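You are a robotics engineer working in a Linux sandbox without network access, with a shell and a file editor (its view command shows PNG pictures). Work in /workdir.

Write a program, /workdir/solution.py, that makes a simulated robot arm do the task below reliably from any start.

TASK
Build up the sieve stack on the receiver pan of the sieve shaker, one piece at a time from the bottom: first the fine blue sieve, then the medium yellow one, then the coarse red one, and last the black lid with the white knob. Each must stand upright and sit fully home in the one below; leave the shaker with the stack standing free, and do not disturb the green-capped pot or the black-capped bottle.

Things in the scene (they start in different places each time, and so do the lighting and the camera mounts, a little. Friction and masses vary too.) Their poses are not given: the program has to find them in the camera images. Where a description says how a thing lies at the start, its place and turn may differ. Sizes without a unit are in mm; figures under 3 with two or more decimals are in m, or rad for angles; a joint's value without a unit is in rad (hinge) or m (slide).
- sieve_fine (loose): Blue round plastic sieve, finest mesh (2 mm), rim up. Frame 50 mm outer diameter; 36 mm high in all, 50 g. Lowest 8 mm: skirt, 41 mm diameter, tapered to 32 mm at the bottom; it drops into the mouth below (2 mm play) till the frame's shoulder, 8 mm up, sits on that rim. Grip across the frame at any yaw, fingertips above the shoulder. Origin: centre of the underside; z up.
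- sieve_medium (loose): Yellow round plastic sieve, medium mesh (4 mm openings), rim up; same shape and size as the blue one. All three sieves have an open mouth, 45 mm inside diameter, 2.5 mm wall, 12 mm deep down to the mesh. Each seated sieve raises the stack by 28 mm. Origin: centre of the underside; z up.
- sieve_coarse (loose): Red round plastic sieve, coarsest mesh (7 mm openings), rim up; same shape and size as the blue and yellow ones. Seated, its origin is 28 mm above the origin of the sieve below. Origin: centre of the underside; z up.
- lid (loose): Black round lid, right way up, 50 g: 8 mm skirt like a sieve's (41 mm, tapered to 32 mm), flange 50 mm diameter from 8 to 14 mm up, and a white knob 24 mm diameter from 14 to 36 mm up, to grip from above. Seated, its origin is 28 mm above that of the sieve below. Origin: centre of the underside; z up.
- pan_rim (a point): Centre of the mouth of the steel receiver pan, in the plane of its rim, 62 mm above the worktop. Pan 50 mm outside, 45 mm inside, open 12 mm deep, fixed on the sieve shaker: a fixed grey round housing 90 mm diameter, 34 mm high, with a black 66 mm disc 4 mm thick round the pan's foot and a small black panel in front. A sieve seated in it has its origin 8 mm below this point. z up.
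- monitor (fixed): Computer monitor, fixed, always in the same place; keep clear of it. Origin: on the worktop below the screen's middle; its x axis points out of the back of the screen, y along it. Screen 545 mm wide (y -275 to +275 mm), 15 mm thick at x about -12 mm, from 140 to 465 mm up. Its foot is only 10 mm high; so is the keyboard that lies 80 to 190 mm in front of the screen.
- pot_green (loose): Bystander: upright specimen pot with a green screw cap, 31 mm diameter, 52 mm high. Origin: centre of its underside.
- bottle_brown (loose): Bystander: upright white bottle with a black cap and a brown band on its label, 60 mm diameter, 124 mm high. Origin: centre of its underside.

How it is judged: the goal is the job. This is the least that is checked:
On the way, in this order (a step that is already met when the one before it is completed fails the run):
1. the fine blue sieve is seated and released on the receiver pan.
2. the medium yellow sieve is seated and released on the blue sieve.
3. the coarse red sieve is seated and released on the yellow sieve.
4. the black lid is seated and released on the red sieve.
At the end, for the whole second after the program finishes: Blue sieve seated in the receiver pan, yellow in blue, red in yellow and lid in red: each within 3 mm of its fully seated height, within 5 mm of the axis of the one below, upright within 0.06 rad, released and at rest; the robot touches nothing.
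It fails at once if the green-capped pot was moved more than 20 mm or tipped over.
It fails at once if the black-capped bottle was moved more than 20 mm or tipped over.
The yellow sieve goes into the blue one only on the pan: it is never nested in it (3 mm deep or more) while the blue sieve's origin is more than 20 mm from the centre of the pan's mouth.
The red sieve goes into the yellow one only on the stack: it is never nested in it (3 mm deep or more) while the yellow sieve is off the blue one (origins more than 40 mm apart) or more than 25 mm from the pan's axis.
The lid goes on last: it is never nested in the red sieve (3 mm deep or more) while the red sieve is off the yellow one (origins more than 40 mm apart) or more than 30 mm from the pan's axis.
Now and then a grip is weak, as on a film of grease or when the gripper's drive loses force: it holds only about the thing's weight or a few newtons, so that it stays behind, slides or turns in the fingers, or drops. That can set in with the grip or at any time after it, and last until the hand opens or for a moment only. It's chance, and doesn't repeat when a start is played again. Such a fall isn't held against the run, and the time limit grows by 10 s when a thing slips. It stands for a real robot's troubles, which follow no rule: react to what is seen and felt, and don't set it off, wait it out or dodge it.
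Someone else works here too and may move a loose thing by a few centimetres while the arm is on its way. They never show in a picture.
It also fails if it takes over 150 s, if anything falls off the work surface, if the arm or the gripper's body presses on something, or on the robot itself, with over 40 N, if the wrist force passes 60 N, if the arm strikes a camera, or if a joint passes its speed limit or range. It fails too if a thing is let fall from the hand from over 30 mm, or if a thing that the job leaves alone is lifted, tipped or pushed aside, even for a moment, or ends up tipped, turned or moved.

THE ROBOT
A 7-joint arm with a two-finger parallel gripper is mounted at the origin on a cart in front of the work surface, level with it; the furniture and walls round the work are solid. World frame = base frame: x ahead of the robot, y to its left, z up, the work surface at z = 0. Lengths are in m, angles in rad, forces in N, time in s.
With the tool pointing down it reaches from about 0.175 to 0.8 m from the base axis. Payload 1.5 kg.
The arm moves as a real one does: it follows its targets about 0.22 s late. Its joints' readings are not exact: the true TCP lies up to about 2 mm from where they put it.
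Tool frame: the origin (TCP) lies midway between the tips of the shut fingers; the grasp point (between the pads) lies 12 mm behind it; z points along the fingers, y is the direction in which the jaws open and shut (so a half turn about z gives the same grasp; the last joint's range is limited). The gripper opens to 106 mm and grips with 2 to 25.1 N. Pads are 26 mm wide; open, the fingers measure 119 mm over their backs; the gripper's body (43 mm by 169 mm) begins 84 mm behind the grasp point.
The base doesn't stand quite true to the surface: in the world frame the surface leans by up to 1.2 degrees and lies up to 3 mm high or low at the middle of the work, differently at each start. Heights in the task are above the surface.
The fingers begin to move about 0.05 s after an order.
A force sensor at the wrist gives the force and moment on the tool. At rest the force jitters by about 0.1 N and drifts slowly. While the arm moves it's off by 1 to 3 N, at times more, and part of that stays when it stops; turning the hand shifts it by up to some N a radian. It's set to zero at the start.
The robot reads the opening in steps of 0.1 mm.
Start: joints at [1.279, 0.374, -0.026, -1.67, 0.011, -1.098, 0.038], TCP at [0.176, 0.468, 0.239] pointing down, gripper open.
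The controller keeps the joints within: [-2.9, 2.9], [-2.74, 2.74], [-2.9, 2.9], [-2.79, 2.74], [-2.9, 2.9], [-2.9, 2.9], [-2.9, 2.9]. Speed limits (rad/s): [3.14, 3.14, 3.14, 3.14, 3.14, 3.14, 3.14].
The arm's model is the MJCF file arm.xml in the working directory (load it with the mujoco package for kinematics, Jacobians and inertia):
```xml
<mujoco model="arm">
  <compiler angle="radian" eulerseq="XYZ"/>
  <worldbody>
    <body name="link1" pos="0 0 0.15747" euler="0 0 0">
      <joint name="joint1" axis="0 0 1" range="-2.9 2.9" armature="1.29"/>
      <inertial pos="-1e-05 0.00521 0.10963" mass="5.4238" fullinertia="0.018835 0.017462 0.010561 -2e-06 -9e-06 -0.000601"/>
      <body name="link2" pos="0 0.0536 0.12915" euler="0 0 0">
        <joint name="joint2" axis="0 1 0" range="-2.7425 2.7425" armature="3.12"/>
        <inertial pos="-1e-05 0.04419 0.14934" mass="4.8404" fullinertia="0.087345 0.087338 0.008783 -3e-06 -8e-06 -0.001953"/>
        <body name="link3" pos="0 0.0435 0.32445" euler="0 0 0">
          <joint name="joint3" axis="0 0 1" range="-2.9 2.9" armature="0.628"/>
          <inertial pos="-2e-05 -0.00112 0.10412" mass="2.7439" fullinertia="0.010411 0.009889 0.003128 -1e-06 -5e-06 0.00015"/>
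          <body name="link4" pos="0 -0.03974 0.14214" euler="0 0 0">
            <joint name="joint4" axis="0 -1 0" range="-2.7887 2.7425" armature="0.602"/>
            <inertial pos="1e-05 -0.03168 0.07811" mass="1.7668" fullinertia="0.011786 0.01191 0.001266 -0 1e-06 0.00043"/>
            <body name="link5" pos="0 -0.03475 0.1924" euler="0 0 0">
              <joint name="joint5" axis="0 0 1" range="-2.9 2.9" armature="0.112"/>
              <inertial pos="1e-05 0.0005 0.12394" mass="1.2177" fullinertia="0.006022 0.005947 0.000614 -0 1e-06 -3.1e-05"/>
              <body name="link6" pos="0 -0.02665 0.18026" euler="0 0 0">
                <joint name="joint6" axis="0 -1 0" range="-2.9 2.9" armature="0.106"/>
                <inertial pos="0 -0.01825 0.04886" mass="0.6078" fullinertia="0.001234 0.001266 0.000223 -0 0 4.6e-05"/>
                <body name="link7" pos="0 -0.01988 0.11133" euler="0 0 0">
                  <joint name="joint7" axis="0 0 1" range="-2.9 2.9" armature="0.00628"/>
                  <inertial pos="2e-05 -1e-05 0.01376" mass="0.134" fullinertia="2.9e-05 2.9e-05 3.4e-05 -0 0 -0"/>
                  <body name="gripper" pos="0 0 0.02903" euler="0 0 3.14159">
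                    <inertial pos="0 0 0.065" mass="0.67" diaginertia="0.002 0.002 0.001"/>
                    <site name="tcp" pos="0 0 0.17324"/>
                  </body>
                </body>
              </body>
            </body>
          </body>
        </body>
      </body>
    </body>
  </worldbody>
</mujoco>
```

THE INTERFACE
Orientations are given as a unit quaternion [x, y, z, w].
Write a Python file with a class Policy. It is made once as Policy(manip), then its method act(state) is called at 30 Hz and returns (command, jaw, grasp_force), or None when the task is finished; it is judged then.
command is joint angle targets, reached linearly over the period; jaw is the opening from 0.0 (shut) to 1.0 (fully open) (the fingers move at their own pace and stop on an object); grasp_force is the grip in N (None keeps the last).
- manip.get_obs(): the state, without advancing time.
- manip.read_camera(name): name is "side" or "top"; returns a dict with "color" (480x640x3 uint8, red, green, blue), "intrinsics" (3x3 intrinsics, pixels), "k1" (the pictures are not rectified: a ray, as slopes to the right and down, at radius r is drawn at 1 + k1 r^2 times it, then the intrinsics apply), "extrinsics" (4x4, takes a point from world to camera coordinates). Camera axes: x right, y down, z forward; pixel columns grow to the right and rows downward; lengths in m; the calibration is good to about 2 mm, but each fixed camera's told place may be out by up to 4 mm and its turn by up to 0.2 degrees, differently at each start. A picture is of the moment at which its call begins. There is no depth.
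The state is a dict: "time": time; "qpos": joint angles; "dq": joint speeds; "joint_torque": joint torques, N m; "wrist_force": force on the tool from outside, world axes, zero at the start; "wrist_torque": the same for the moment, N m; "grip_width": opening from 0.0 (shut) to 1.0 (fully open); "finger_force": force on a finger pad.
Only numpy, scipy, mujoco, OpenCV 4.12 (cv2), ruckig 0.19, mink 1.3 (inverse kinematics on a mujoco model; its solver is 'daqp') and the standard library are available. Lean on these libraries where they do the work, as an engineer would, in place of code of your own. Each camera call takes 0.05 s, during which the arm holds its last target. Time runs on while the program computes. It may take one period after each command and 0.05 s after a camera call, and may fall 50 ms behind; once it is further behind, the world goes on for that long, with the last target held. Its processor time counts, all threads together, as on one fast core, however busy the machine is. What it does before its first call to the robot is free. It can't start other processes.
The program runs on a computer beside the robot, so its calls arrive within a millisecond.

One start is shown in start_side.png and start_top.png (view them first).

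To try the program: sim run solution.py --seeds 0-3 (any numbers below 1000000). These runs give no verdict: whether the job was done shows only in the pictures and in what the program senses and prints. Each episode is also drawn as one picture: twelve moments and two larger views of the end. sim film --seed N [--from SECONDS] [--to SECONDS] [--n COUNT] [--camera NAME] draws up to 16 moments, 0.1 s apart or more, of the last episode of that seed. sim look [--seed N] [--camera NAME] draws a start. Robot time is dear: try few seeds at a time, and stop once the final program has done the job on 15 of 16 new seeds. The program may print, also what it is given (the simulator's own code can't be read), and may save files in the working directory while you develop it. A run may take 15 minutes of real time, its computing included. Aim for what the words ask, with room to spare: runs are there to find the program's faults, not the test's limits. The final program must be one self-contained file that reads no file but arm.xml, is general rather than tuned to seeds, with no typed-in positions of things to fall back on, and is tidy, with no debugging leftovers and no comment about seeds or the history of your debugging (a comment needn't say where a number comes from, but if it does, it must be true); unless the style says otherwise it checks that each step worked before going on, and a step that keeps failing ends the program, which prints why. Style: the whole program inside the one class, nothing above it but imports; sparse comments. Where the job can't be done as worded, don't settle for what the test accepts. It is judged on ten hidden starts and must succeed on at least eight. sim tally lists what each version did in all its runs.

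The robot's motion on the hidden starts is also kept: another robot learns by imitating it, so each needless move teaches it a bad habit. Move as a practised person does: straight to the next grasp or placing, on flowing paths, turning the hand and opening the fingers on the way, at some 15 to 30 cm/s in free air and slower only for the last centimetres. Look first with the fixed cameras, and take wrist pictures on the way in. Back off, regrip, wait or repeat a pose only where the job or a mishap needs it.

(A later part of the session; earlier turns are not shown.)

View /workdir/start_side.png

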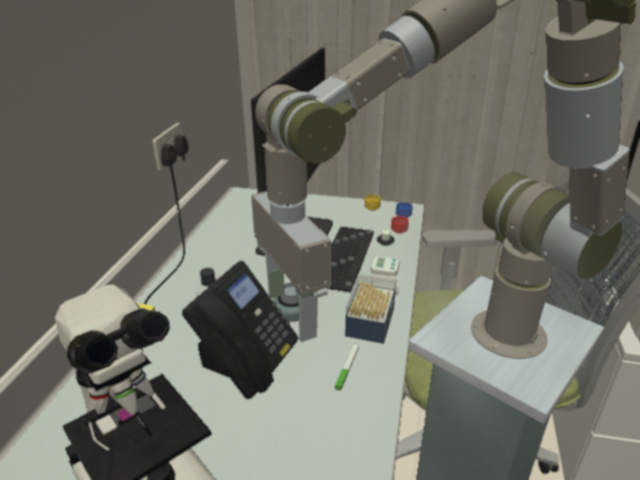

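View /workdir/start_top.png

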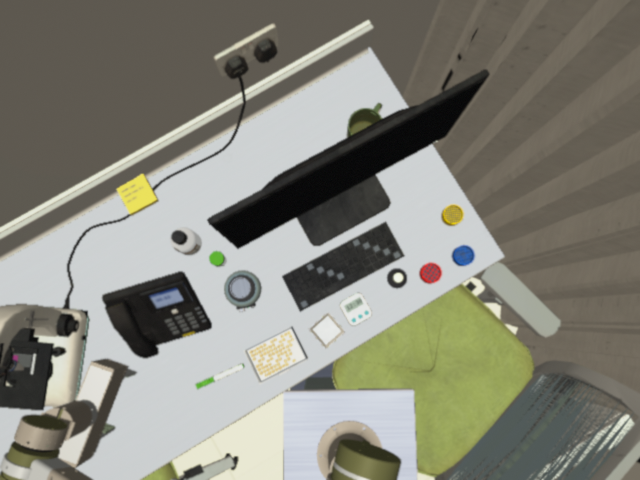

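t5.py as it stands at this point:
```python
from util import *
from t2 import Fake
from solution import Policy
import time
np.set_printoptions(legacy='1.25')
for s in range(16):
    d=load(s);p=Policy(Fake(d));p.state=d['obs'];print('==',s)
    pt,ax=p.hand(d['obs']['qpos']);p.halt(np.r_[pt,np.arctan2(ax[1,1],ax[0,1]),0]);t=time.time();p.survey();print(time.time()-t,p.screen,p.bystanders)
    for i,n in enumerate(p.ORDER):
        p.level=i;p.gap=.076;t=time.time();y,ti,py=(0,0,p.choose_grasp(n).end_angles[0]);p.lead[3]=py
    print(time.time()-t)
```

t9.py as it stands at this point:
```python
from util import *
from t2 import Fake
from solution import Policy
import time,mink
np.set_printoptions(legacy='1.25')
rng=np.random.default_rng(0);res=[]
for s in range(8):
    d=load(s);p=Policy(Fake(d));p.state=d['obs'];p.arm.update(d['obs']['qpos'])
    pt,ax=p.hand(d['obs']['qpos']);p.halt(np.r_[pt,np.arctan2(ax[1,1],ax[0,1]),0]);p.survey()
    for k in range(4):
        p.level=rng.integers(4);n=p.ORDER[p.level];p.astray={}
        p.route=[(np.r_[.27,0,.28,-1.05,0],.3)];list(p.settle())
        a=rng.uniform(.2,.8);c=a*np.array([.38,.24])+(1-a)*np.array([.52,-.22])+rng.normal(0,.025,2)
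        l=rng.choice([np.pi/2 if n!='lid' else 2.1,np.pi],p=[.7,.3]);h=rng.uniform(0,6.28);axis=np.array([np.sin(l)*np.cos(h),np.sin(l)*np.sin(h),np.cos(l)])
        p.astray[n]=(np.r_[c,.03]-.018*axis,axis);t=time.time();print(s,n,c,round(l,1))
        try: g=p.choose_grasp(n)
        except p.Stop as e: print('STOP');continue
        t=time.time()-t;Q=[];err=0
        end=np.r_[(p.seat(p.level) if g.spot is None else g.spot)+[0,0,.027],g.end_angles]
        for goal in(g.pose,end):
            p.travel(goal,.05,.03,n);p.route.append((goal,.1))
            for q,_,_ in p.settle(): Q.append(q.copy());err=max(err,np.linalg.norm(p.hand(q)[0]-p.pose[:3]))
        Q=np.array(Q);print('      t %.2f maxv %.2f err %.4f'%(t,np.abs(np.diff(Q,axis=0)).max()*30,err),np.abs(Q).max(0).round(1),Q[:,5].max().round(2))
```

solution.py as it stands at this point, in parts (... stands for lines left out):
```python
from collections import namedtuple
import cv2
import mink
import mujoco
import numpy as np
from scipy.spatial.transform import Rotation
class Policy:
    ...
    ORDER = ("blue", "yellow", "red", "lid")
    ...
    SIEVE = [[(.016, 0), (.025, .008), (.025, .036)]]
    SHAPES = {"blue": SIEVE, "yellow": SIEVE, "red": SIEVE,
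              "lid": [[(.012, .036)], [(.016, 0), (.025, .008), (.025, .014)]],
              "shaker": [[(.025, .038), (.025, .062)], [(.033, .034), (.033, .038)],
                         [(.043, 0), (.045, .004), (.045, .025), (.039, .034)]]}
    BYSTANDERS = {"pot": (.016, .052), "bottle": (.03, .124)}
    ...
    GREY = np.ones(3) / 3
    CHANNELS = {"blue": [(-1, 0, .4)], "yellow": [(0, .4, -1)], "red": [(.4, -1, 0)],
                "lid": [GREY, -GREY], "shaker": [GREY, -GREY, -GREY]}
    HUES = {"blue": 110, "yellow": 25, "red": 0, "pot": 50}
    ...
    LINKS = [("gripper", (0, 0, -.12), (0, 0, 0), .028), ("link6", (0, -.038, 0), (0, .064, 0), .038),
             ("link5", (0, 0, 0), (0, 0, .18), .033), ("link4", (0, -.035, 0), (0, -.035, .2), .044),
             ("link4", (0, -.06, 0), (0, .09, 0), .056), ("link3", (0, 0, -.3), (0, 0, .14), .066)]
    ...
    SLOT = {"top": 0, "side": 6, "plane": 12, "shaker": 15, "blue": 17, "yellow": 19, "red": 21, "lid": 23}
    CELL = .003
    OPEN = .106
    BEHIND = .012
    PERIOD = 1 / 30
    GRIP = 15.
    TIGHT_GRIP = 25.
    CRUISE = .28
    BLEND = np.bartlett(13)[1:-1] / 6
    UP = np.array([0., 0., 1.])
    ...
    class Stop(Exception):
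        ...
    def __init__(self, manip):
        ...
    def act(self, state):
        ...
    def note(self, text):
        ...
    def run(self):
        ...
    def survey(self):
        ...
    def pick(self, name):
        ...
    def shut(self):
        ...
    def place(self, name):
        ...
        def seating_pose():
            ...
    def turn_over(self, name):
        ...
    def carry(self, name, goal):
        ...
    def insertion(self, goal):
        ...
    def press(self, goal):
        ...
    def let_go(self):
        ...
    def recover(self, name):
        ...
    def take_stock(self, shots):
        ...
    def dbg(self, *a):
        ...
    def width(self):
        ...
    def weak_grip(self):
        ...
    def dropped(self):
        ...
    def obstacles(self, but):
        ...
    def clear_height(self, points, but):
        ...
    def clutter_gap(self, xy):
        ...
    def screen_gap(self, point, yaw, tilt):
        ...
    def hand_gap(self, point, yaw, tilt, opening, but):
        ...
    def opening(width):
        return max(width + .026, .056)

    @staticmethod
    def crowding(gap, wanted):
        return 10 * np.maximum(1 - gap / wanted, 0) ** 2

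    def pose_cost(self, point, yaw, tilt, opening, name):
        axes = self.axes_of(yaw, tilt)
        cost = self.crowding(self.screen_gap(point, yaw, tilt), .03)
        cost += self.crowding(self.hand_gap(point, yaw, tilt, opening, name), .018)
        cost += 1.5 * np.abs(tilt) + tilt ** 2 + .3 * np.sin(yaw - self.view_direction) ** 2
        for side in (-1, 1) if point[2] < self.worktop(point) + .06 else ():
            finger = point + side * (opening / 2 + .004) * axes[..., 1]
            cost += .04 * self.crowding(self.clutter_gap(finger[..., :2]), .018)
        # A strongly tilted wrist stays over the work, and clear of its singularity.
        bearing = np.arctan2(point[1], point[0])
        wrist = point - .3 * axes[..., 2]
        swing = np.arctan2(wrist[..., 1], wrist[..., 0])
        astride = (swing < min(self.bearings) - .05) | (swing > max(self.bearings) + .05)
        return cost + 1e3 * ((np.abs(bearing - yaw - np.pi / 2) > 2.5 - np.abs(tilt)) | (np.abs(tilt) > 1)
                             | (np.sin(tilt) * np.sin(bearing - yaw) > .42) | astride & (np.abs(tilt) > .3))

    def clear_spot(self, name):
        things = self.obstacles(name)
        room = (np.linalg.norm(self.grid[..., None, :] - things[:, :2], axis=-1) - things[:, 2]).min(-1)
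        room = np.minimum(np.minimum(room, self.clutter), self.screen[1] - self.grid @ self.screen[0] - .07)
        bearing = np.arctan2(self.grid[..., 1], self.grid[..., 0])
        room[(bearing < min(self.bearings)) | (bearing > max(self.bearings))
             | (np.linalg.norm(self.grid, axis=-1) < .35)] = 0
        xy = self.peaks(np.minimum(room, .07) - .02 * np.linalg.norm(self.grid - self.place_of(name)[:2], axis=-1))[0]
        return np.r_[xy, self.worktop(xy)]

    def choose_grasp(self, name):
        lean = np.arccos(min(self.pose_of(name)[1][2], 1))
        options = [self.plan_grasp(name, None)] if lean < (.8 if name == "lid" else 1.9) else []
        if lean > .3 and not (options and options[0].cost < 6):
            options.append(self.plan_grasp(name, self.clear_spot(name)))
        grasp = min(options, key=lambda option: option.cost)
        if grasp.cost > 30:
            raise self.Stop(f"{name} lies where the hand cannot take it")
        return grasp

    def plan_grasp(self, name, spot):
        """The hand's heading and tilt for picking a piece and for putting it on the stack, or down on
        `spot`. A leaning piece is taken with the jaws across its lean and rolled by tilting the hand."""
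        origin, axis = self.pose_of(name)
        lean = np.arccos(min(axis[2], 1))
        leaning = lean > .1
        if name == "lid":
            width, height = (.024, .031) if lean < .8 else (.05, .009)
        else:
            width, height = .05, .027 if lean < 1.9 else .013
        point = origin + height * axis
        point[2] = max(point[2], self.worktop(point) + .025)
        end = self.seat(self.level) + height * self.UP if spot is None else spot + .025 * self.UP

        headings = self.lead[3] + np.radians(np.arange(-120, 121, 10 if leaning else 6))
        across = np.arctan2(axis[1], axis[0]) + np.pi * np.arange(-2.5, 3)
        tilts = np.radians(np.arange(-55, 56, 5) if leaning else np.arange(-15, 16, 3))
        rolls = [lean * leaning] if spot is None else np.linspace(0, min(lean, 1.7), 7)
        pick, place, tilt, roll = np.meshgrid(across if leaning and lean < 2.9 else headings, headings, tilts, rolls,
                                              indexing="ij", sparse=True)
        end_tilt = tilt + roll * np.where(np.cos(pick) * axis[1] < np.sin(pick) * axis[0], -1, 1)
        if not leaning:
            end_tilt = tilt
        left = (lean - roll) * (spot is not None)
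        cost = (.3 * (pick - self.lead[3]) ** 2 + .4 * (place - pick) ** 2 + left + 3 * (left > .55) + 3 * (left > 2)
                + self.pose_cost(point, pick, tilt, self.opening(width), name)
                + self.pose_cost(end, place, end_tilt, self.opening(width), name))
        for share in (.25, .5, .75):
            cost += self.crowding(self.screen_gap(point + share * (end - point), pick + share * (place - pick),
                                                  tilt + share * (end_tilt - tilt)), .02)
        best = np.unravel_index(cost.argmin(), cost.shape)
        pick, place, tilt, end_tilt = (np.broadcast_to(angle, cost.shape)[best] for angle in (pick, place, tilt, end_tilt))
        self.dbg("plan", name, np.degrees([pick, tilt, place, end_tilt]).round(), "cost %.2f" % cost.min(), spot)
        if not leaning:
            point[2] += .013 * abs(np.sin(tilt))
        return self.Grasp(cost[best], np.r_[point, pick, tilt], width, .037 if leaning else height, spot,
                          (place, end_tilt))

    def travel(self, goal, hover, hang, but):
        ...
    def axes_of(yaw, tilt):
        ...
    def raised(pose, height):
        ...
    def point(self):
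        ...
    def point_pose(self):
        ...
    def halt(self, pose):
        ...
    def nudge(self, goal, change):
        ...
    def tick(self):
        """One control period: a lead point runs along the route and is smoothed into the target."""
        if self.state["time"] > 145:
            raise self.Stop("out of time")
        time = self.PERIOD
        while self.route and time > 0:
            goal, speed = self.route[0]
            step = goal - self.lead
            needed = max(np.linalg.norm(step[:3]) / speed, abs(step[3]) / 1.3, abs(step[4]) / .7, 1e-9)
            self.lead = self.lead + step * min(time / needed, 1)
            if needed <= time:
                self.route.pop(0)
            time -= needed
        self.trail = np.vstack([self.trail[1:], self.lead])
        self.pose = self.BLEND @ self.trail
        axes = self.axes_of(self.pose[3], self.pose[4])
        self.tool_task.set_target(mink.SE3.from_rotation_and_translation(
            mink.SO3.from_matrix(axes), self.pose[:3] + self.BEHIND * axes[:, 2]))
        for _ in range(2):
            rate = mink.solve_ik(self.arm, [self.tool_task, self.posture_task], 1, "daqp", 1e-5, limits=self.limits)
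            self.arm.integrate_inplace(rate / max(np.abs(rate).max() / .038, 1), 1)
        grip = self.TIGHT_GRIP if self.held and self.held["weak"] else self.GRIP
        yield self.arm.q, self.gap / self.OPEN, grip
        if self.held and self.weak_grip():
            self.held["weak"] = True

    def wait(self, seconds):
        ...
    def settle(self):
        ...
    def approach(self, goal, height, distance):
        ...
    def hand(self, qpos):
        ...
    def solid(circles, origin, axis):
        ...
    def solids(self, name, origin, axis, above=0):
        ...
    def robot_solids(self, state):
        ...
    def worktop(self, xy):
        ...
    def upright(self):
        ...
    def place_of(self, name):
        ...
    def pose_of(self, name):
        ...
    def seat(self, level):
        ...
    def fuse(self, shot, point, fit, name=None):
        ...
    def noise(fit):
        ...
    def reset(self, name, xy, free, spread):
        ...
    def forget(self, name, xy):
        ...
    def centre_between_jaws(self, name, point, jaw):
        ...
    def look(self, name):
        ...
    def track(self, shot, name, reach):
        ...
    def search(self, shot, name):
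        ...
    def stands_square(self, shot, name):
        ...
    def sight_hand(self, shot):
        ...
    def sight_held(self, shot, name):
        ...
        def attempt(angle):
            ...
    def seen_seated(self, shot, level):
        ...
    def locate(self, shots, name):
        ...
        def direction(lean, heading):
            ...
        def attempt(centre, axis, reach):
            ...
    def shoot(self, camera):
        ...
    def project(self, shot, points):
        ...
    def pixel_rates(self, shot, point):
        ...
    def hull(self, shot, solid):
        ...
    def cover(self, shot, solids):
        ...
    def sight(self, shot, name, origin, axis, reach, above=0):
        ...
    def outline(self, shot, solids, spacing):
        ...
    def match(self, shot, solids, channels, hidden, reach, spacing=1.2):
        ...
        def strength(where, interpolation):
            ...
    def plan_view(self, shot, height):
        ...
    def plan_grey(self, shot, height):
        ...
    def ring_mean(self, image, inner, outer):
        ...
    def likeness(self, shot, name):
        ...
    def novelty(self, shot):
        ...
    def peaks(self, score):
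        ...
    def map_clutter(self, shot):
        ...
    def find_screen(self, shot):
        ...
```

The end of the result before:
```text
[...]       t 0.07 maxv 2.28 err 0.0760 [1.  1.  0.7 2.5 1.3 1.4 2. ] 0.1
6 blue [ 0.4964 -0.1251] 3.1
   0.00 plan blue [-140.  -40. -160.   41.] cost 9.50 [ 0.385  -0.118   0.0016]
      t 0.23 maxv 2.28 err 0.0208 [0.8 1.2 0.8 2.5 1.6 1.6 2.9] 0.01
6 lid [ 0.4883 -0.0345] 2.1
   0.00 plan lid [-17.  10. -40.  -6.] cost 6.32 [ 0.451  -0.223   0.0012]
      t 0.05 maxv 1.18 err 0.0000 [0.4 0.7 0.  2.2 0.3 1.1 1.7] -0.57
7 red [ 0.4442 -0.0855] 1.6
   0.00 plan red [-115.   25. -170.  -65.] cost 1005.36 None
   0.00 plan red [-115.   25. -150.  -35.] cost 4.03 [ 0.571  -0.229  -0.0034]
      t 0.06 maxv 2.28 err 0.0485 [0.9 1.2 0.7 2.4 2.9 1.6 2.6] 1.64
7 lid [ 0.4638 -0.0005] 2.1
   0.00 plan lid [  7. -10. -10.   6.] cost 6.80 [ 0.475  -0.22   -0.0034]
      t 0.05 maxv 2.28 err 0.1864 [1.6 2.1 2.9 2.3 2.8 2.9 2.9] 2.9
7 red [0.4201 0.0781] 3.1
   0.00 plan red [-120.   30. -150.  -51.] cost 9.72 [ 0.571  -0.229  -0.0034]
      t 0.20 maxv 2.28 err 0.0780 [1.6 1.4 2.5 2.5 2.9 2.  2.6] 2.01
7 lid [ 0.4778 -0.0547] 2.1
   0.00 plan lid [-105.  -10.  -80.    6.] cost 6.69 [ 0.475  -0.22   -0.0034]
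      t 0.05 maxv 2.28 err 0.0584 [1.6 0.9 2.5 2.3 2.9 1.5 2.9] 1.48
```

```bash
cd /workdir; python - <<'E'
s=open('solution.py').read()
def R(a,b):
    global s
    assert a in s,a
    s=s.replace(a,b)
def between(a,b,new):
    global s
    i=s.index(a);j=s.index(b,i);s=s[:i]+new+s[j:]
between("    def pose_cost","    def clear_spot",'''    def wrist_is_free(self, point, yaw, tilt):
        """Whether the wrist's joints keep clear of their limits and their singularity, elbow up."""
        shoulder, upper_arm, forearm = .287, .467, .373
        axes = self.axes_of(yaw, tilt)
        x, y, z = np.moveaxis(point - .3 * axes[..., 2], -1, 0)
        bearing, radius = np.arctan2(y, x), np.hypot(x, y)
        span = np.hypot(radius, z - shoulder)
        bend = (span ** 2 + forearm ** 2 - upper_arm ** 2) / (2 * span * forearm)
        pitch = np.arctan2(radius, z - shoulder) + np.arccos(np.clip(bend, -1, 1))
        along = np.stack([np.sin(pitch) * np.cos(bearing), np.sin(pitch) * np.sin(bearing), np.cos(pitch)], -1)
        seen = np.einsum("...i,...ij->...j", along, axes)
        sideways = axes[..., 1, 2] * np.cos(bearing) - axes[..., 0, 2] * np.sin(bearing)
        level = bearing - yaw - np.pi / 2
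        last = level + (np.arctan2(-seen[..., 1], seen[..., 0]) - level + np.pi) % (2 * np.pi) - np.pi
        outwards = np.einsum("...i,...i->...", np.cross(along, axes[..., 2])[..., :2],
                             np.stack([-np.sin(bearing), np.cos(bearing)], -1))
        # A strongly tilted wrist must also stay over the work.
        astride = (np.abs(tilt) > .3) & ((bearing < min(self.bearings) - .05) | (bearing > max(self.bearings) + .05))
        return (np.abs(last) < 2.6) & (outwards > .25 - .15 * np.abs(sideways)) & (bend < .98) & ~astride

    def path_cost(self, point, yaw, tilt):
        return self.crowding(self.screen_gap(point, yaw, tilt), .025) + 1e3 * ~self.wrist_is_free(point, yaw, tilt)

    def pose_cost(self, point, yaw, tilt, opening, name):
        cost = self.path_cost(point, yaw, tilt) + self.crowding(self.hand_gap(point, yaw, tilt, opening, name), .018)
        cost += 1.5 * np.abs(tilt) + tilt ** 2 + .3 * np.sin(yaw - self.view_direction) ** 2
        for side in (-1, 1) if point[2] < self.worktop(point) + .06 else ():
            finger = point + side * (opening / 2 + .004) * self.axes_of(yaw, tilt)[..., 1]
            cost += .04 * self.crowding(self.clutter_gap(finger[..., :2]), .018)
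        return cost

''')
between("        headings = self.lead[3] + np.radians","        best = np.unravel",'''        headings = self.lead[3] + np.radians(np.arange(-120, 121, 15 if leaning else 6))
        across = np.arctan2(axis[1], axis[0]) + np.pi * np.arange(-1.5, 2)
        tilts = np.radians(np.arange(-56, 57, 8) if leaning else np.arange(-15, 16, 3))
        pick, place, tilt, end_tilt = np.meshgrid(across if leaning and lean < 2.9 else headings, headings, tilts,
                                                  [0] if spot is None else tilts, indexing="ij", sparse=True)
        roll = np.arctan2(np.cos(pick) * axis[1] - np.sin(pick) * axis[0], axis[2]) if leaning else 0
        if spot is None:
            end_tilt = tilt + roll
            cost = 1e3 * (np.abs(end_tilt) > 1)
        else:
            # What lean is left decides whether it drops upright, onto its side or back on its head.
            left = np.arccos(np.cos(tilt + roll - end_tilt))
            sideways = np.sin(place - np.arctan2(spot[1], spot[0])) ** 2
            cost = left + (left > (.8 if name == "lid" else .6)) * (6 + 2 * sideways) + 6 * (left > 2)
        cost = (cost + .3 * (pick - self.lead[3]) ** 2 + .4 * (place - pick) ** 2
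                + self.pose_cost(point, pick, tilt, self.opening(width), name)
                + self.pose_cost(end, place, end_tilt, self.opening(width), name))
        for share in (.33, .67):
            cost += self.path_cost(point + share * (end - point), pick + share * (place - pick),
                                   tilt + share * (end_tilt - tilt))
''')
R("if grasp.cost > 30","if grasp.cost > 40")
open('solution.py','w').write(s)
E
python - <<'E'
import re
s=open('/workdir/t9.py').read()
s=s.replace("p.route=[(np.r_[.27,0,.28,-1.05,0],.3)];list","p.arm.update(d['obs']['qpos']);p.halt(np.r_[pt,np.arctan2(ax[1,1],ax[0,1]),0]);p.route=[(np.r_[.27,0,.28,-1.05,0],.3)];list")
open('/workdir/t9.py','w').write(s)
E
python t9.py
```

```text
0 lid [ 0.4853 -0.0509] 3.1
   0.00 plan lid [-30.  32.  -0. -40.] cost 12.14 [ 0.439  -0.205  -0.0019]
      t 0.06 maxv 2.10 err 0.0001 [0.4 0.8 0.  2.2 1.4 1.1 2.3] -0.64
0 red [0.4647 0.0218] 3.1
   0.00 plan red [ -0.  32.  -0. -40.] cost 12.11 [ 0.439  -0.205  -0.0019]
      t 0.06 maxv 2.28 err 0.0059 [0.3 0.8 0.  2.2 1.4 1.1 2.4] -0.57
0 red [0.4145 0.0775] 1.6
   0.00 plan red [-139.  -56. -150.   34.] cost 7.00 None
   0.00 plan red [-139.  -40. -165.   16.] cost 4.63 [ 0.439  -0.205  -0.0019]
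      t 0.03 maxv 1.81 err 0.0000 [0.3 0.9 0.  2.2 1.  1.3 2. ] -0.29
0 blue [0.4568 0.0475] 1.6
   0.00 plan blue [ -45.  -40. -180.   50.] cost 626.82 None
   0.00 plan blue [-45.   0. -30.   0.] cost 8.48 [ 0.442 -0.208 -0.002]
      t 0.04 maxv 0.89 err 0.0000 [0.4 0.7 0.  2.2 0.  1.1 1.4] -0.51
1 blue [0.4602 0.053 ] 3.1
   0.00 plan blue [-15.  32. -15. -40.] cost 11.45 [ 0.382  -0.115   0.0017]
      t 0.07 maxv 2.28 err 0.0023 [0.2 0.8 0.  2.2 1.  1.1 2.4] -0.59
1 red [0.4399 0.036 ] 1.6
   0.00 plan red [-41. -48.  30.  42.] cost 494.17 None
   0.00 plan red [-221.    8. -150.  -48.] cost 7.27 [ 0.502  -0.217   0.0001]
      t 0.03 maxv 2.28 err 0.0097 [0.6 1.2 0.  2.2 0.5 1.8 2.6] -0.6
1 red [0.4568 0.0007] 3.1
   0.00 plan red [-15.  32.  -0. -40.] cost 12.64 [ 0.502  -0.217   0.0001]
      t 0.06 maxv 2.28 err 0.0046 [0.3 0.8 0.  2.2 1.3 1.1 2.4] -0.66
1 red [0.4305 0.0086] 1.6
   0.00 plan red [-148.   48. -165.  -42.] cost 1005.35 None
   0.00 plan red [-148.   16. -150.  -40.] cost 4.40 [ 0.502  -0.217   0.0001]
      t 0.03 maxv 2.28 err 0.0088 [0.5 1.1 0.  2.3 1.1 1.6 2.3] -0.3
2 lid [0.4537 0.1667] 2.1
   0.00 plan lid [ 30.   0. -15.  -8.] cost 48.84 [ 0.502  -0.283  -0.0057]
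STOP
2 yellow [0.3957 0.0891] 1.6
   0.00 plan yellow [-149.   48. -165.  -42.] cost 1005.48 None
   0.00 plan yellow [-149.   24. -135.  -32.] cost 4.47 [ 0.445 -0.208 -0.005]
      t 0.04 maxv 2.28 err 0.0393 [0.6 1.  0.  2.4 1.2 1.4 2.7] -0.41
2 red [ 0.4716 -0.0333] 1.6
   0.00 plan red [-124.   48. -165.  -42.] cost 1005.50 None
   0.00 plan red [-124.    8. -150.  -48.] cost 4.61 [0.334  0.221  0.0005]
      t 0.04 maxv 1.57 err 0.0000 [0.1 0.9 0.  2.2 0.9 1.1 0.9] -0.3
2 blue [ 0.5188 -0.0856] 1.6
   0.00 plan blue [-208.  -40.   30.   50.] cost 18.86 None
   0.00 plan blue [-28.  32. -45. -24.] cost 3.31 [ 0.457  -0.226  -0.0052]
      t 0.04 maxv 1.84 err 0.0000 [0.5 0.8 0.  2.2 0.9 1.1 2.3] -0.68
3 lid [0.4287 0.0769] 2.1
   0.00 plan lid [-116.    0.  -45.    8.] cost 10.30 [ 0.481  -0.277  -0.0015]
      t 0.03 maxv 1.86 err 0.0000 [0.6 0.8 0.  2.2 0.2 1.1 1.5] -0.46
3 blue [0.4396 0.0391] 3.1
   0.00 plan blue [ 30. -48. -15.  24.] cost 12.84 [ 0.529 -0.235 -0.001]
      t 0.08 maxv 1.96 err 0.0001 [0.6 0.9 0.  2.3 1.5 1.1 2.2] -0.56
3 blue [0.4784 0.0858] 3.1
   0.00 plan blue [-180.  -48. -180.   24.] cost 13.39 [ 0.529 -0.235 -0.001]
      t 0.07 maxv 1.38 err 0.0000 [0.3 0.9 0.  2.2 1.  1.3 2.1] -0.57
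3 yellow [0.3984 0.0905] 1.6
   0.00 plan yellow [-188.  -56.   -0.   34.] cost 10.68 None
   0.00 plan yellow [ -8.  24.  -0. -32.] cost 3.87 [ 0.502  -0.208  -0.0013]
      t 0.04 maxv 2.28 err 0.0042 [0.1 0.8 0.  2.3 1.1 1.1 2.3] -0.55
4 lid [0.4035 0.1785] 3.1
   0.00 plan lid [ 15.  32. -15. -40.] cost 11.61 [ 0.439  -0.202   0.0031]
      t 0.06 maxv 2.28 err 0.0038 [0.1 0.8 0.  2.3 1.  1.1 2.4] -0.57
4 lid [ 0.5053 -0.0829] 3.1
   0.00 plan lid [-30.  32. -15. -40.] cost 11.68 [ 0.439  -0.202   0.0031]
      t 0.06 maxv 1.90 err 0.0000 [0.5 0.8 0.  2.2 1.  1.1 2.3] -0.67
4 yellow [0.4494 0.0892] 1.6
   0.00 plan yellow [ 69. -48. -45.  42.] cost 1008.63 None
   0.00 plan yellow [-111.    8. -120.  -48.] cost 3.92 [ 0.49   -0.295   0.0033]
      t 0.04 maxv 1.60 err 0.0000 [0.5 1.4 0.  2.2 0.3 2.  1. ] -0.28
4 blue [0.396  0.1445] 1.6
   0.00 plan blue [-80. -40.  -0.  50.] cost 386.34 None
   0.00 plan blue [-80.   0. -30.   0.] cost 29.92 [ 0.502  -0.223   0.0029]
      t 0.04 maxv 1.29 err 0.0000 [0.4 0.8 0.  2.2 0.  1.1 1.4] -0.45
5 lid [ 0.4888 -0.1185] 3.1
   0.00 plan lid [-15.  40. -15. -32.] cost 11.28 [ 0.46   -0.235  -0.0048]
      t 0.06 maxv 2.28 err 0.0035 [0.6 0.8 0.  2.2 1.  1.1 2.5] -0.67
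5 red [0.4395 0.1253] 1.6
   0.00 plan red [-102.  -48.   -0.   42.] cost 529.86 None
   0.00 plan red [-102.    8.  -30.    0.] cost 9.49 [ 0.544  -0.187  -0.0044]
      t 0.04 maxv 2.28 err 0.0002 [0.4 0.8 0.  2.2 0.3 1.1 1.3] -0.3
5 blue [ 0.4346 -0.0599] 1.6
   0.00 plan blue [-45. -56.  30.  34.] cost 482.17 None
   0.00 plan blue [-225.   16. -150.  -40.] cost 8.50 [ 0.532  -0.28   -0.0056]
      t 0.04 maxv 2.28 err 0.0039 [0.6 1.3 0.  2.2 0.3 1.8 2.6] -0.66
5 red [ 0.4742 -0.0626] 3.1
   0.00 plan red [ 15. -40. -15.  32.] cost 12.20 [ 0.544  -0.187  -0.0044]
      t 0.06 maxv 1.94 err 0.0001 [0.6 0.9 0.  2.2 1.3 1.1 2.3] -0.61
6 yellow [ 0.4904 -0.0144] 3.1
   0.00 plan yellow [-15.  32.  -0. -40.] cost 11.99 [ 0.451  -0.223   0.0012]
      t 0.07 maxv 2.19 err 0.0001 [0.3 0.8 0.  2.2 1.4 1.1 2.3] -0.63
6 yellow [0.3864 0.0552] 1.6
   0.00 plan yellow [-124.   40. -150.  -50.] cost 1005.02 None
   0.00 plan yellow [-124.    0.  -45.    0.] cost 9.57 [ 0.451  -0.223   0.0012]
      t 0.04 maxv 2.00 err 0.0001 [0.4 0.7 0.  2.2 0.  1.1 1.2] -0.36
6 blue [ 0.4964 -0.1251] 3.1
   0.00 plan blue [-45.  32. -15. -40.] cost 11.22 [ 0.385  -0.118   0.0016]
      t 0.07 maxv 1.77 err 0.0000 [0.6 0.8 0.  2.2 1.  1.1 2.2] -0.62
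6 lid [ 0.4883 -0.0345] 2.1
   0.00 plan lid [-17.  32.  -0. -48.] cost 4.99 [ 0.451  -0.223   0.0012]
      t 0.03 maxv 2.17 err 0.0001 [0.4 0.9 0.  2.2 1.5 1.1 2.3] -0.65
7 red [ 0.4442 -0.0855] 1.6
   0.00 plan red [-115.   48. -180.  -42.] cost 1005.20 None
   0.00 plan red [-115.    8. -150.  -48.] cost 4.15 [ 0.571  -0.229  -0.0034]
      t 0.04 maxv 1.40 err 0.0000 [0.5 1.4 0.  2.2 0.4 2.  0.5] -0.24
7 lid [ 0.4638 -0.0005] 2.1
   0.00 plan lid [-173.   24. -135.  -56.] cost 7.78 [ 0.475  -0.22   -0.0034]
      t 0.03 maxv 2.28 err 0.0076 [0.5 1.3 0.  2.3 0.8 2.  2.4] -0.49
7 red [0.4201 0.0781] 3.1
   0.00 plan red [ 15. -40. -15.  32.] cost 12.36 [ 0.571  -0.229  -0.0034]
      t 0.06 maxv 1.56 err 0.0000 [0.6 1.  0.  2.2 1.  1.2 2.2] -0.63
7 lid [ 0.4778 -0.0547] 2.1
   0.00 plan lid [-105.   -8.  -45.    0.] cost 10.09 [ 0.475  -0.22   -0.0034]
      t 0.03 maxv 1.84 err 0.0000 [0.4 0.7 0.  2.2 0.  1.1 1.2] -0.6
```

```bash
cd /workdir; sed -i 's|abs(step\[3\]) / 1.3, abs(step\[4\]) / .7, 1e-9|abs(step[3]) / 1.3 + abs(step[4]) / .7, 1e-9|' solution.py; python t9.py | grep maxv | awk '{printf "%s/%s ",$4,$6}'; echo; python t5.py | grep plan | awk '{printf "%s ",$NF=="None"?$(NF-1):$NF}'; echo; python mk.py solution.py 1 && sim run dev.py --seeds 6,8,9,10 | grep -v "is seated"
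```

```text
1.83/0.0000 1.55/0.0000 1.52/0.0000 0.89/0.0000 1.70/0.0000 1.64/0.0000 1.70/0.0000 2.28/0.0019 2.28/0.0102 1.48/0.0000 1.75/0.0000 1.86/0.0000 1.30/0.0000 1.23/0.0000 1.69/0.0000 1.43/0.0000 1.77/0.0000 1.54/0.0000 1.29/0.0000 1.71/0.0000 2.28/0.0001 1.48/0.0000 1.21/0.0000 1.64/0.0000 2.00/0.0001 1.77/0.0000 1.66/0.0000 1.22/0.0000 1.89/0.0000 1.27/0.0000 1.49/0.0000 
0.06 0.00 0.00 0.00 0.04 0.01 0.02 0.04 0.22 0.17 0.16 0.16 0.62 0.01 0.34 0.00 0.39 0.34 0.34 0.34 0.26 0.02 0.08 0.00 0.06 0.01 0.00 0.17 0.21 0.01 0.00 0.00 0.20 0.03 0.38 0.03 0.04 0.00 0.00 0.10 1.02 0.54 0.58 0.52 0.06 0.36 0.18 0.00 0.07 0.02 0.20 0.02 0.04 0.03 0.23 0.01 0.38 0.01 0.00 0.72 0.61 0.53 0.63 0.64 
seed 6: ran (43.53 s, 0.93 s of it while the program computed)
  peaks (forces smoothed over 0.04 s; joint_speed as a share of its limit): {'wrist_N': 21.54, 'joint_speed': 0.34}
  printed:
       0.00 plan blue [-39.   0. -45.   0.] cost 0.06 None
       5.71 held 0 (array([ 0.12, -0.1 ]), 1.0, 0.88)
       5.79 TEST DROP [ 0.5671 -0.2221  0.1089]
       5.86 pad 0.0 w 51.0 [ 0.5683 -0.2225  0.1074]
       6.09 pad 5.5 w 45.5 [ 0.5728 -0.2237  0.0982]
       6.12 pad 17.8 w 40.5 [ 0.5734 -0.2242  0.097 ]
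       6.16 pad 6.1 w 32.7 [ 0.5738 -0.2237  0.097 ]
       6.19 pad 9.2 w 25.2 [ 0.5724 -0.2213  0.0969]
       6.22 pad 24.8 w 21.4 [ 0.5688 -0.2183  0.095 ]
       6.22 touch [-0.0068  0.007   0.0134] [-11.7385  10.3821  20.1969]
      6.2 s: blue: slipped from the hand
       9.41 seated? blue [(array([0.04, 1.72]), 0.62)]
       9.41 locate blue [(0.74, array([ 0.575, -0.222,  0.077]), array([ 0.3 , -0.23,  0.93])), (0.58, array([ 0.575, -0.223,  0.079]), array([-0.1 ,  0.05, -0.99])), (0.75, array([ 0.574, -0.222,  0.077]), array([ 0.33, -0.25,  0.91]))]
      9.4 s: blue lies at [ 0.568 -0.217  0.059], 25 degrees from upright
       9.41 plan blue [-127.   -8. -105.   17.] cost 1.67 None
       12.90 pad 15.0 w 49.8 [ 0.577  -0.2241  0.0842]
       14.43 held 0 (array([-0.23,  0.04]), 1.0, 0.9)
       15.62 touch [ 0.0015 -0.0003  0.0006] [0.2239 0.6073 4.2174]
       16.12 seated? blue [(array([-0.16,  0.19]), 1.0)]
       16.12 plan yellow [-45.   0. -51.   0.] cost 0.34 None
       20.17 held 0 (array([-0.04,  0.16]), 1.0, 0.7)
       21.62 touch [ 0.0005 -0.0004 -0.0017] [-1.0602  0.7168  6.8079]
       22.12 seated? yellow [(array([0.  , 0.49]), 1.0)]
       22.12 plan red [-51.   0. -51.   0.] cost 0.00 None
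       26.55 TEST DROP [0.431  0.1188 0.1082]
       26.62 pad 0.0 w 50.6 [0.4345 0.1105 0.1101]
     26.9 s: red: slipped from the hand
       27.52 seated? yellow [(array([-0.13,  0.22]), 1.0)]
       29.20 seated? red [(array([ 0.06, -2.64]), 0.23)]
       29.20 seated? yellow [(array([-0.07,  0.23]), 1.0)]
       29.20 locate red [(0.82, array([0.442, 0.077, 0.035]), array([-0.  , -0.05,  1.  ])), (0.78, array([0.442, 0.077, 0.038]), array([-0.  ,  0.05, -1.  ])), (0.5, array([0.441, 0.08 , 0.036]), array([ 0.2 , -0.45,  0.87]))]
     29.2 s: red lies at [0.442 0.078 0.015], 3 degrees from upright
       29.20 plan red [-54.   0. -54.   0.] cost 0.80 None
       32.13 pad 15.0 w 49.5 [0.4426 0.0777 0.0429]
       33.97 held 0 (array([0.54, 0.42]), 1.0, 0.89)
       35.32 touch [ 0.0003 -0.0002 -0.0005] [-1.2284  1.063   6.4098]
       35.82 seated? red [(array([0.12, 0.56]), 1.0)]
       35.82 plan lid [-48.   0. -48.   0.] cost 0.13 None
       39.63 held 0 (array([-0.09, -0.18]), 1.0, 0.71)
       41.08 touch [ 0.0004 -0.0002 -0.0015] [-1.4585  1.0847  6.5978]
       42.18 seated? lid [(array([0.13, 0.72]), 0.77), (array([-0.05,  0.87]), 1.0)]
    log 0.04658
seed 8: stopped at 140.02 s: the program stopped with an error, or used up its computing time (140.02 s, 5.84 s of it while the program computed)
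  peaks (forces smoothed over 0.04 s; joint_speed as a share of its limit): {'wrist_N': 10.76, 'joint_speed': 0.72}; upsets: ['sieve_fine was moved 16 mm at 2.7 s']
  printed:
       0.00 plan blue [-15.   0. -33.   0.] cost 0.20 None
       2.86 search found blue [0.0091 0.0131 0.    ] 1.0
       2.86 look blue False True False
      2.9 s: blue has moved 16 mm
       2.86 plan blue [  3.   0. -15.   0.] cost 0.40 None
       4.99 TEST DROP [ 0.4534 -0.1964  0.027 ]
       5.06 pad 0.0 w 50.7 [ 0.4524 -0.1959  0.0281]
      5.4 s: blue: slipped from the hand
       5.96 plan blue [  4.   0. -14.   0.] cost 0.39 None
       7.88 pad 15.0 w 50.0 [ 0.454  -0.1957  0.027 ]
       9.04 held 0 (array([-0.67, -0.2 ]), 1.0, 0.81)
       10.46 touch [ 0.0005 -0.0001 -0.0008] [-1.6359  0.9684  8.06  ]
       10.96 seated? blue [(array([-0.57,  0.07]), 0.97)]
       10.96 plan yellow [-38.   0. -44.   0.] cost 0.09 None
       14.71 held 0 (array([ 0.21, -0.19]), 1.0, 0.82)
       16.12 touch [ 0.0004 -0.0001 -0.0009] [-1.4788  1.6064  7.5841]
       16.62 seated? yellow [(array([ 0.04, -0.46]), 1.0)]
       16.62 plan red [-20.   0. -32.   0.] cost 0.29 None
       20.14 held 0 (array([ 0.32, -0.33]), 1.0, 0.9)
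       21.52 touch [ 0.0002 -0.0003 -0.0006] [-1.2719  1.0329  6.295 ]
       22.02 seated? red [(array([-0.08,  0.11]), 1.0)]
       22.02 plan lid [-44.   0. -50.   0.] cost 0.03 None
       27.62 TEST DROP [ 0.5203 -0.0936  0.1847]
       27.69 pad 0.0 w 24.2 [ 0.5245 -0.1016  0.187 ]
     28.0 s: lid: slipped from the hand
       28.59 seated? red [(array([-0.27,  0.29]), 1.0)]
       30.64 seated? lid [(array([0.05, 2.84]), 0.35), (array([-3.12,  5.  ]), 0.31)]
       30.64 seated? red [(array([-0.28,  0.27]), 1.0)]
       30.64 locate lid [(0.5, array([ 0.585, -0.218,  0.127]), array([ 0.3 , -0.54, -0.78])), (0.43, array([ 0.589, -0.221,  0.126]), array([ 0.57, -0.66, -0.49])), (0.41, array([ 0.583, -0.214,  0.133]), array([-0.19, -0.2 , -0.96]))]
     30.6 s: lid lies at [ 0.581 -0.21   0.138], 142 degrees from upright
       30.64 plan lid [ 29.  48.   0. -48.] cost 6.10 [ 0.46   -0.235   0.0008]
       35.25 pad 14.5 w 49.1 [ 0.5837 -0.2151  0.1317]
     39.7 s: lid: turned over after a fall
       40.78 seated? red [None]
       43.47 seated? lid [(array([ 4.4 , -4.23]), 0.06), (array([-4.,  2.]), 0.0)]
       43.47 seated? red [(array([4., 4.]), 0.0)]
       43.47 seated? yellow [(array([-0.18, -2.67]), 0.23)]
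       43.47 seated? blue [(array([-0.47,  0.28]), 0.98)]
       43.47 locate yellow [(0.87, array([ 0.458, -0.263,  0.025]), array([-0.16,  0.98,  0.1 ])), (0.67, array([ 0.456, -0.26 ,  0.03 ]), array([-0.  ,  0.25, -0.97])), (0.69, array([ 0.458, -0.263,  0.022]), array([-0.34,  0.26,  0.9 ]))]
     43.5 s: yellow lies at [ 0.462 -0.283  0.023], 84 degrees from upright
       43.47 locate red [(0.68, array([ 0.453, -0.232,  0.025]), array([ 0.11, -0.99,  0.  ])), (0.72, array([ 0.452, -0.233,  0.027]), array([-0.06,  0.99, -0.1 ])), (0.71, array([ 0.453, -0.235,  0.026]), array([0.01, 1.  , 0.  ]))]
     43.5 s: red lies at [ 0.454 -0.253  0.029], 96 degrees from upright
       43.47 locate lid [(0.66, array([ 0.537, -0.134,  0.022]), array([-0.  ,  0.05, -1.  ])), (0.49, array([ 0.539, -0.136,  0.026]), array([ 0.19, -0.36,  0.91])), (0.41, array([ 0.537, -0.135,  0.03 ]), array([ 0.05, -0.2 ,  0.98]))]
     43.5 s: lid lies at [ 0.537 -0.135  0.036], 177 degrees from upright
       43.47 plan yellow [  9. -48.   0.  36.] cost 1004.20 None
       43.47 plan yellow [-171.   24. -165.  -32.] cost 4.07 [ 0.382  -0.115   0.0008]
     52.0 s: yellow: turned over after a fall
       53.14 seated? blue [(array([-0.46,  0.27]), 0.98)]
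       53.14 plan yellow [-207.    0. -219.    0.] cost 0.26 None
       57.59 held 0 (array([ 0.35, -0.08]), 1.0, 0.83)
       58.98 touch [ 0.0005 -0.0004 -0.0008] [-0.5372  0.5962  6.5527]
       59.48 seated? yellow [(array([ 0.18, -0.34]), 1.0)]
       59.48 plan red [-176.   56. -174.  -40.] cost 1004.55 None
       59.48 plan red [-176.   32. -144.  -32.] cost 5.90 [ 0.463  -0.253   0.0011]
     61.4 s: red: not seen where it was
       62.41 seated? yellow [(array([-0.17, -0.08]), 1.0)]
       65.42 seated? red [(array([-1.5 , -2.75]), 0.21)]
       65.42 seated? yellow [(array([-0.16, -0.09]), 1.0)]
       65.42 locate red [(0.86, array([ 0.452, -0.22 ,  0.026]), array([-0.06,  1.  ,  0.  ])), (0.68, array([ 0.453, -0.222,  0.023]), array([ 0.06, -1.  ,  0.  ])), (0.53, array([ 0.452, -0.219,  0.024]), array([0.15, 0.27, 0.95]))]
     65.4 s: red lies at [ 0.453 -0.24   0.026], 90 degrees from upright
       65.42 locate lid [(0.48, array([ 0.559, -0.196,  0.046]), array([-0.7 ,  0.51, -0.5 ])), (0.18, array([ 0.562, -0.234,  0.024]), array([ 0.27,  0.82, -0.5 ])), (0, array([ 0.58 , -0.226,  0.026]), array([0., 0., 1.]))]
     65.4 s: lid lies at [ 0.568 -0.203  0.053], 120 degrees from upright
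       65.42 plan red [  4. -56. -15.  34.] cost 1004.78 None
       65.42 plan red [-176.   32. -105.  -24.] cost 5.14 [ 0.457 -0.238  0.001]
     74.8 s: red: turned over after a fall
       75.85 seated? yellow [(array([-0.17, -0.12]), 1.0)]
       75.85 plan red [-75.   0. -69.   0.] cost 0.15 None
       79.73 held 0 (array([-0.31, -0.12]), 1.0, 0.93)
       81.12 touch [ 0.0004 -0.0001 -0.0006] [-1.2561  0.9139  6.6266]
       81.62 seated? red [(array([-0.08,  0.22]), 1.0)]
       81.62 plan lid [-126.   16. -189.  -16.] cost 24.46 [ 0.457  -0.217   0.0009]
     84.9 s: lid: the grasp missed
       85.92 seated? red [(array([-0.06,  0.05]), 1.0)]
       88.37 seated? lid [(array([-0.06,  2.77]), 0.38), (array([-2.12,  4.91]), 0.38)]
       88.37 seated? red [(array([0.06, 0.29]), 1.0)]
       88.37 locate lid [(0.66, array([ 0.536, -0.134,  0.023]), array([-0., -0., -1.])), (0.49, array([ 0.538, -0.136,  0.026]), array([ 0.19, -0.36,  0.91])), (0.41, array([ 0.537, -0.135,  0.031]), array([-0.  , -0.2 ,  0.98]))]
     88.4 s: lid lies at [ 0.536 -0.134  0.037], 180 degrees from upright
       88.37 plan lid [ 30.  16.   0. -56.] cost 14.33 [ 0.454  -0.211   0.0009]
     96.6 s: lid: turned over after a fall
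       97.67 seated? red [None]
       100.56 seated? lid [(array([-0.17,  2.75]), 0.38), (array([-2.18,  4.81]), 0.31)]
       100.56 seated? red [(array([0.05, 0.24]), 1.0)]
       100.56 locate lid [(0.89, array([ 0.457, -0.219,  0.021]), array([-0.07, -0.87, -0.48])), (0.86, array([ 0.457, -0.219,  0.021]), array([-0.08, -0.85, -0.52])), (0.49, array([ 0.46 , -0.221,  0.02 ]), array([ 0.85, -0.33, -0.41]))]
    100.6 s: lid lies at [ 0.458 -0.207  0.028], 119 degrees from upright
       100.56 plan lid [ -5.  16. -30.   0.] cost 8.98 [ 0.454  -0.211   0.0009]
    106.8 s: lid: turned over after a fall
       107.94 seated? red [(array([0.07, 0.26]), 1.0)]
       109.83 seated? lid [(array([-0.13,  2.73]), 0.4), (array([-1.67,  4.84]), 0.31)]
       109.83 seated? red [(array([0.06, 0.28]), 1.0)]
       109.83 locate lid [(0.46, array([ 0.582, -0.214,  0.135]), array([-0.  ,  0.05, -1.  ])), (0.48, array([ 0.587, -0.222,  0.126]), array([ 0.45, -0.76, -0.47])), (0.38, array([ 0.581, -0.211,  0.135]), array([-0.15,  0.46,  0.88]))]
    109.8 s: lid lies at [ 0.581 -0.211  0.133], 118 degrees from upright
       109.83 plan lid [ 31.  48.   0. -48.] cost 5.75 [ 0.46   -0.235   0.0009]
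    118.9 s: lid: turned over after a fall
       119.99 seated? red [None]
       122.67 seated? lid [(array([ 4.53, -2.33]), 0.06), (array([-4.,  2.]), 0.0)]
       122.67 seated? red [(array([ 4., -4.]), 0.0)]
       122.67 seated? yellow [(array([-0.07, -2.4 ]), 0.28)]
       122.67 seated? blue [(array([-0.43,  0.13]), 0.98)]
       122.67 locate yellow [(0.94, array([ 0.462, -0.261,  0.025]), array([0.16, 0.98, 0.1 ])), (0.75, array([ 0.464, -0.26 ,  0.024]), array([-0.79,  0.22,  0.58])), (0.7, array([ 0.462, -0.261,  0.024]), array([0.2 , 0.23, 0.95]))]
    122.7 s: yellow lies at [ 0.459 -0.281  0.023], 84 degrees from upright
       122.67 locate red [(0.6, array([ 0.47 , -0.234,  0.021]), array([-0.81,  0.59,  0.  ])), (0.68, array([ 0.469, -0.232,  0.024]), array([-0.11, -0.99,  0.05])), (0.72, array([ 0.468, -0.231,  0.027]), array([ 0.06,  0.99, -0.1 ]))]
    122.7 s: red lies at [ 0.467 -0.251  0.029], 96 degrees from upright
       122.67 locate lid [(0.44, array([ 0.46 , -0.262,  0.025]), array([-0.15,  0.46,  0.88])), (0.39, array([ 0.455, -0.264,  0.028]), array([ 0.7 ,  0.51, -0.5 ])), (0.37, array([ 0.459, -0.262,  0.027]), array([-0.39,  0.28,  0.88]))]
    122.7 s: lid lies at [ 0.462 -0.268  0.013], 29 degrees from upright
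       122.67 plan yellowTraceback (most recent call last):
      File "/workdir/dev.py", line 1060, in act
        pickle.dump((s._log, s._m.shots, s.x), open(f"logs/{n}.pkl", "wb")); print("log", n); r = None
        ~~~~~~~~~~~^^^^^^^^^^^^^^^^^^^^^^^^^^^^^^^^^^^^^^^^^^^^^^^^^^^^^^^^
    OSError: [Errno 27] File too large
     [ -9. -48.   0.  36.] cost 13.58 None
       122.67 plan yellow [-189.    8. -150.  -48.] cost 5.03 [ 0.382 -0.115  0.001]
    131.7 s: yellow: turned over after a fall
       132.78 seated? blue [(array([-0.44,  0.1 ]), 0.98)]
       132.78 plan yellow [-198.    0. -210.    0.] cost 0.38 None
       137.69 held 0 (array([ 0.29, -0.18]), 1.0, 0.77)
       139.51 touch [ 0.0002 -0.0003 -0.0057] None
       139.51 seated? yellow [(array([ 0.04, -0.16]), 1.0)]
seed 9: ran (54.18 s, 0.6 s of it while the program computed)
  peaks (forces smoothed over 0.04 s; joint_speed as a share of its limit): {'wrist_N': 8.34, 'joint_speed': 0.48}; upsets: ['sieve_fine was moved 22 mm at 2.5 s']
  printed:
       0.00 plan blue [-33.   0. -39.   0.] cost 0.04 None
       2.68 search found blue [-0.019  -0.0113  0.0001] 1.0
       2.68 look blue False True True
      2.7 s: blue has moved 23 mm
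       2.68 plan blue [-38.   0. -44.   0.] cost 0.01 None
       5.62 TEST DROP [ 0.3843 -0.0523  0.0959]
       5.68 pad 0.0 w 50.0 [ 0.3841 -0.0431  0.0967]
      6.0 s: blue: slipped from the hand
       8.13 seated? blue [(array([0.77, 3.93]), 0.07)]
       8.13 locate blue [(0.59, array([0.437, 0.027, 0.036]), array([0.31, 0.95, 0.  ])), (0.4, array([0.437, 0.028, 0.037]), array([-0.44, -0.88,  0.2 ])), (0.31, array([0.437, 0.03 , 0.038]), array([0., 0., 1.]))]
      8.1 s: blue lies at [0.43  0.008 0.036], 90 degrees from upright
       8.13 plan blue [-18. -48.  30.  42.] cost 227.36 None
       8.13 plan blue [-198.    8. -135.  -48.] cost 6.17 [ 0.379 -0.106  0.002]
       12.27 pad 15.0 w 50.2 [0.439  0.0335 0.0367]
       13.13 pad 7.1 w 50.0 [0.4342 0.0227 0.0922]
       13.17 pad 25.1 w 48.8 [0.4333 0.0208 0.0928]
     16.2 s: blue: turned over after a fall
       17.33 plan blue [-87.   0. -69.   0.] cost 0.43 None
       20.78 pad 15.0 w 49.9 [ 0.3861 -0.1138  0.0293]
       22.78 held 0 (array([-0.11, -0.54]), 1.0, 0.8)
       24.27 touch [ 0.0005  0.0002 -0.0026] [-0.709  -0.2231  7.001 ]
       24.77 seated? blue [(array([-0.36,  0.92]), 1.0)]
       24.77 plan yellow [-57.   0. -51.   0.] cost 0.03 None
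       30.70 held 0 (array([-0.16, -0.62]), 0.95, 0.85)
     30.7 s: yellow has shifted in the fingers
       32.28 touch [ 0.0003  0.0001 -0.0009] [-1.5919 -0.5989  8.8508]
       32.78 seated? yellow [(array([-0.28,  0.35]), 0.92)]
       32.78 plan red [-45.   0. -45.   0.] cost 0.00 None
       36.48 TEST DROP [ 0.5628 -0.1795  0.0304]
       36.55 pad 0.0 w 49.9 [ 0.5628 -0.1796  0.0333]
     36.9 s: red: slipped from the hand
       37.45 seated? yellow [(array([-0.29,  0.29]), 0.94)]
       37.45 plan red [-45.   0. -45.   0.] cost 0.00 None
       39.38 hand side (array([0.09, 1.44]), 0.71) True
       39.47 pad 15.0 w 48.8 [ 0.5648 -0.1806  0.0265]
       41.93 held 0 (array([ 0.5 , -0.72]), 0.93, 0.72)
       43.22 touch [ 0.0003  0.0002 -0.0007] [-1.3561 -0.318   7.5997]
       43.72 seated? red [(array([-0.01,  0.14]), 0.9)]
       43.72 plan lid [-45.   0. -45.   0.] cost 0.04 None
       50.38 held 0 (array([5.42, 9.02]), 0.38, 0.3)
       51.73 touch [ 0.0003  0.0002 -0.0015] [-1.3119 -0.4417  6.3092]
       52.83 seated? lid [(array([-0.25,  0.47]), 0.62), (array([-0.39,  0.64]), 1.0)]
    log 0.07552
seed 10: ran (36.99 s, 0.16 s of it while the program computed)
  peaks (forces smoothed over 0.04 s; joint_speed as a share of its limit): {'wrist_N': 6.85, 'joint_speed': 0.3}
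  printed:
       0.00 plan blue [-81.   9. -69.   9.] cost 1.02 None
       6.04 TEST DROP [ 0.6167 -0.2274  0.1155]
       6.11 pad 0.0 w 49.9 [ 0.6223 -0.2226  0.1162]
       6.17 held 0 (array([-1.4 ,  7.63]), 1.0, 0.69)
      6.2 s: blue has shifted in the fingers
       6.46 pad 20.4 w 32.3 [ 0.6423 -0.2044  0.107 ]
       6.53 pad 23.2 w 27.5 [ 0.643  -0.2033  0.1081]
       6.56 pad 27.3 w 27.1 [ 0.6443 -0.203   0.1088]
       6.56 touch [0.002 0.001 0.002] [-2.5537  1.9826  7.4698]
      6.6 s: blue: slipped from the hand
       9.24 seated? blue [(array([ 0.03, -0.3 ]), 0.72)]
       9.24 plan yellow [-54.   9. -54.   9.] cost 0.53 None
       12.29 pad 15.0 w 50.2 [ 0.4612 -0.2559  0.028 ]
       13.69 held 0 (array([-0.18,  0.02]), 1.0, 0.71)
       14.34 touch [ 0.003  -0.0004  0.0112] [1.7703 0.9734 5.7255]
       14.34 seated? yellow [(array([-0.04, -2.99]), 0.86)]
     14.3 s: yellow is not home yet
       14.34 held 0 (array([ 0.36, -0.17]), 0.91, 0.64)
       15.46 touch [-0.0002  0.0001  0.0085] [-0.3392  0.1275 -0.0269]
       15.46 seated? yellow [(array([ 0.14, -1.84]), 0.91)]
     15.5 s: yellow is not home yet
       15.46 held 0 (array([-0.03, -0.08]), 0.97, 0.69)
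       17.21 touch [ 0.0008 -0.0007  0.0001] [-0.7827 -0.2327  4.6797]
       17.71 seated? yellow [(array([ 0.21, -0.11]), 0.87)]
       17.71 plan red [-42.   9. -48.   9.] cost 0.55 None
       21.71 TEST DROP [0.3989 0.2148 0.0709]
       21.77 pad 0.0 w 50.5 [0.4006 0.2119 0.0751]
     22.1 s: red: slipped from the hand
       22.68 seated? yellow [(array([-0.1 , -0.75]), 1.0)]
       22.68 search found red [ 0.0167 -0.0261 -0.0004] 1.0
       22.68 plan red [-44.   9. -50.   9.] cost 0.53 None
       24.86 pad 15.0 w 49.4 [0.4145 0.1928 0.0326]
       27.19 held 0 (array([ 0.19, -0.01]), 1.0, 0.85)
       28.51 touch [ 0.0002 -0.0002 -0.0009] [-0.5592  0.6354  3.606 ]
       29.01 seated? red [(array([0.16, 0.47]), 1.0)]
       29.01 plan lid [-50.   9. -50.   9.] cost 0.52 None
       33.16 held 0 (array([-0.17, -0.34]), 1.0, 0.73)
       34.54 touch [ 0.0005 -0.     -0.001 ] [-1.0665  0.5363  5.2193]
       35.64 seated? lid [(array([-0.08,  0.58]), 0.76), (array([0.02, 0.71]), 0.93)]
    log 0.05863
seed 6 drawn, picture: /workdir/pics/film_43_6.png
seed 8 drawn, picture: /workdir/pics/film_43_8.png
seed 9 drawn, picture: /workdir/pics/film_43_9.png
seed 10 drawn, picture: /workdir/pics/film_43_10.png
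4 run
```

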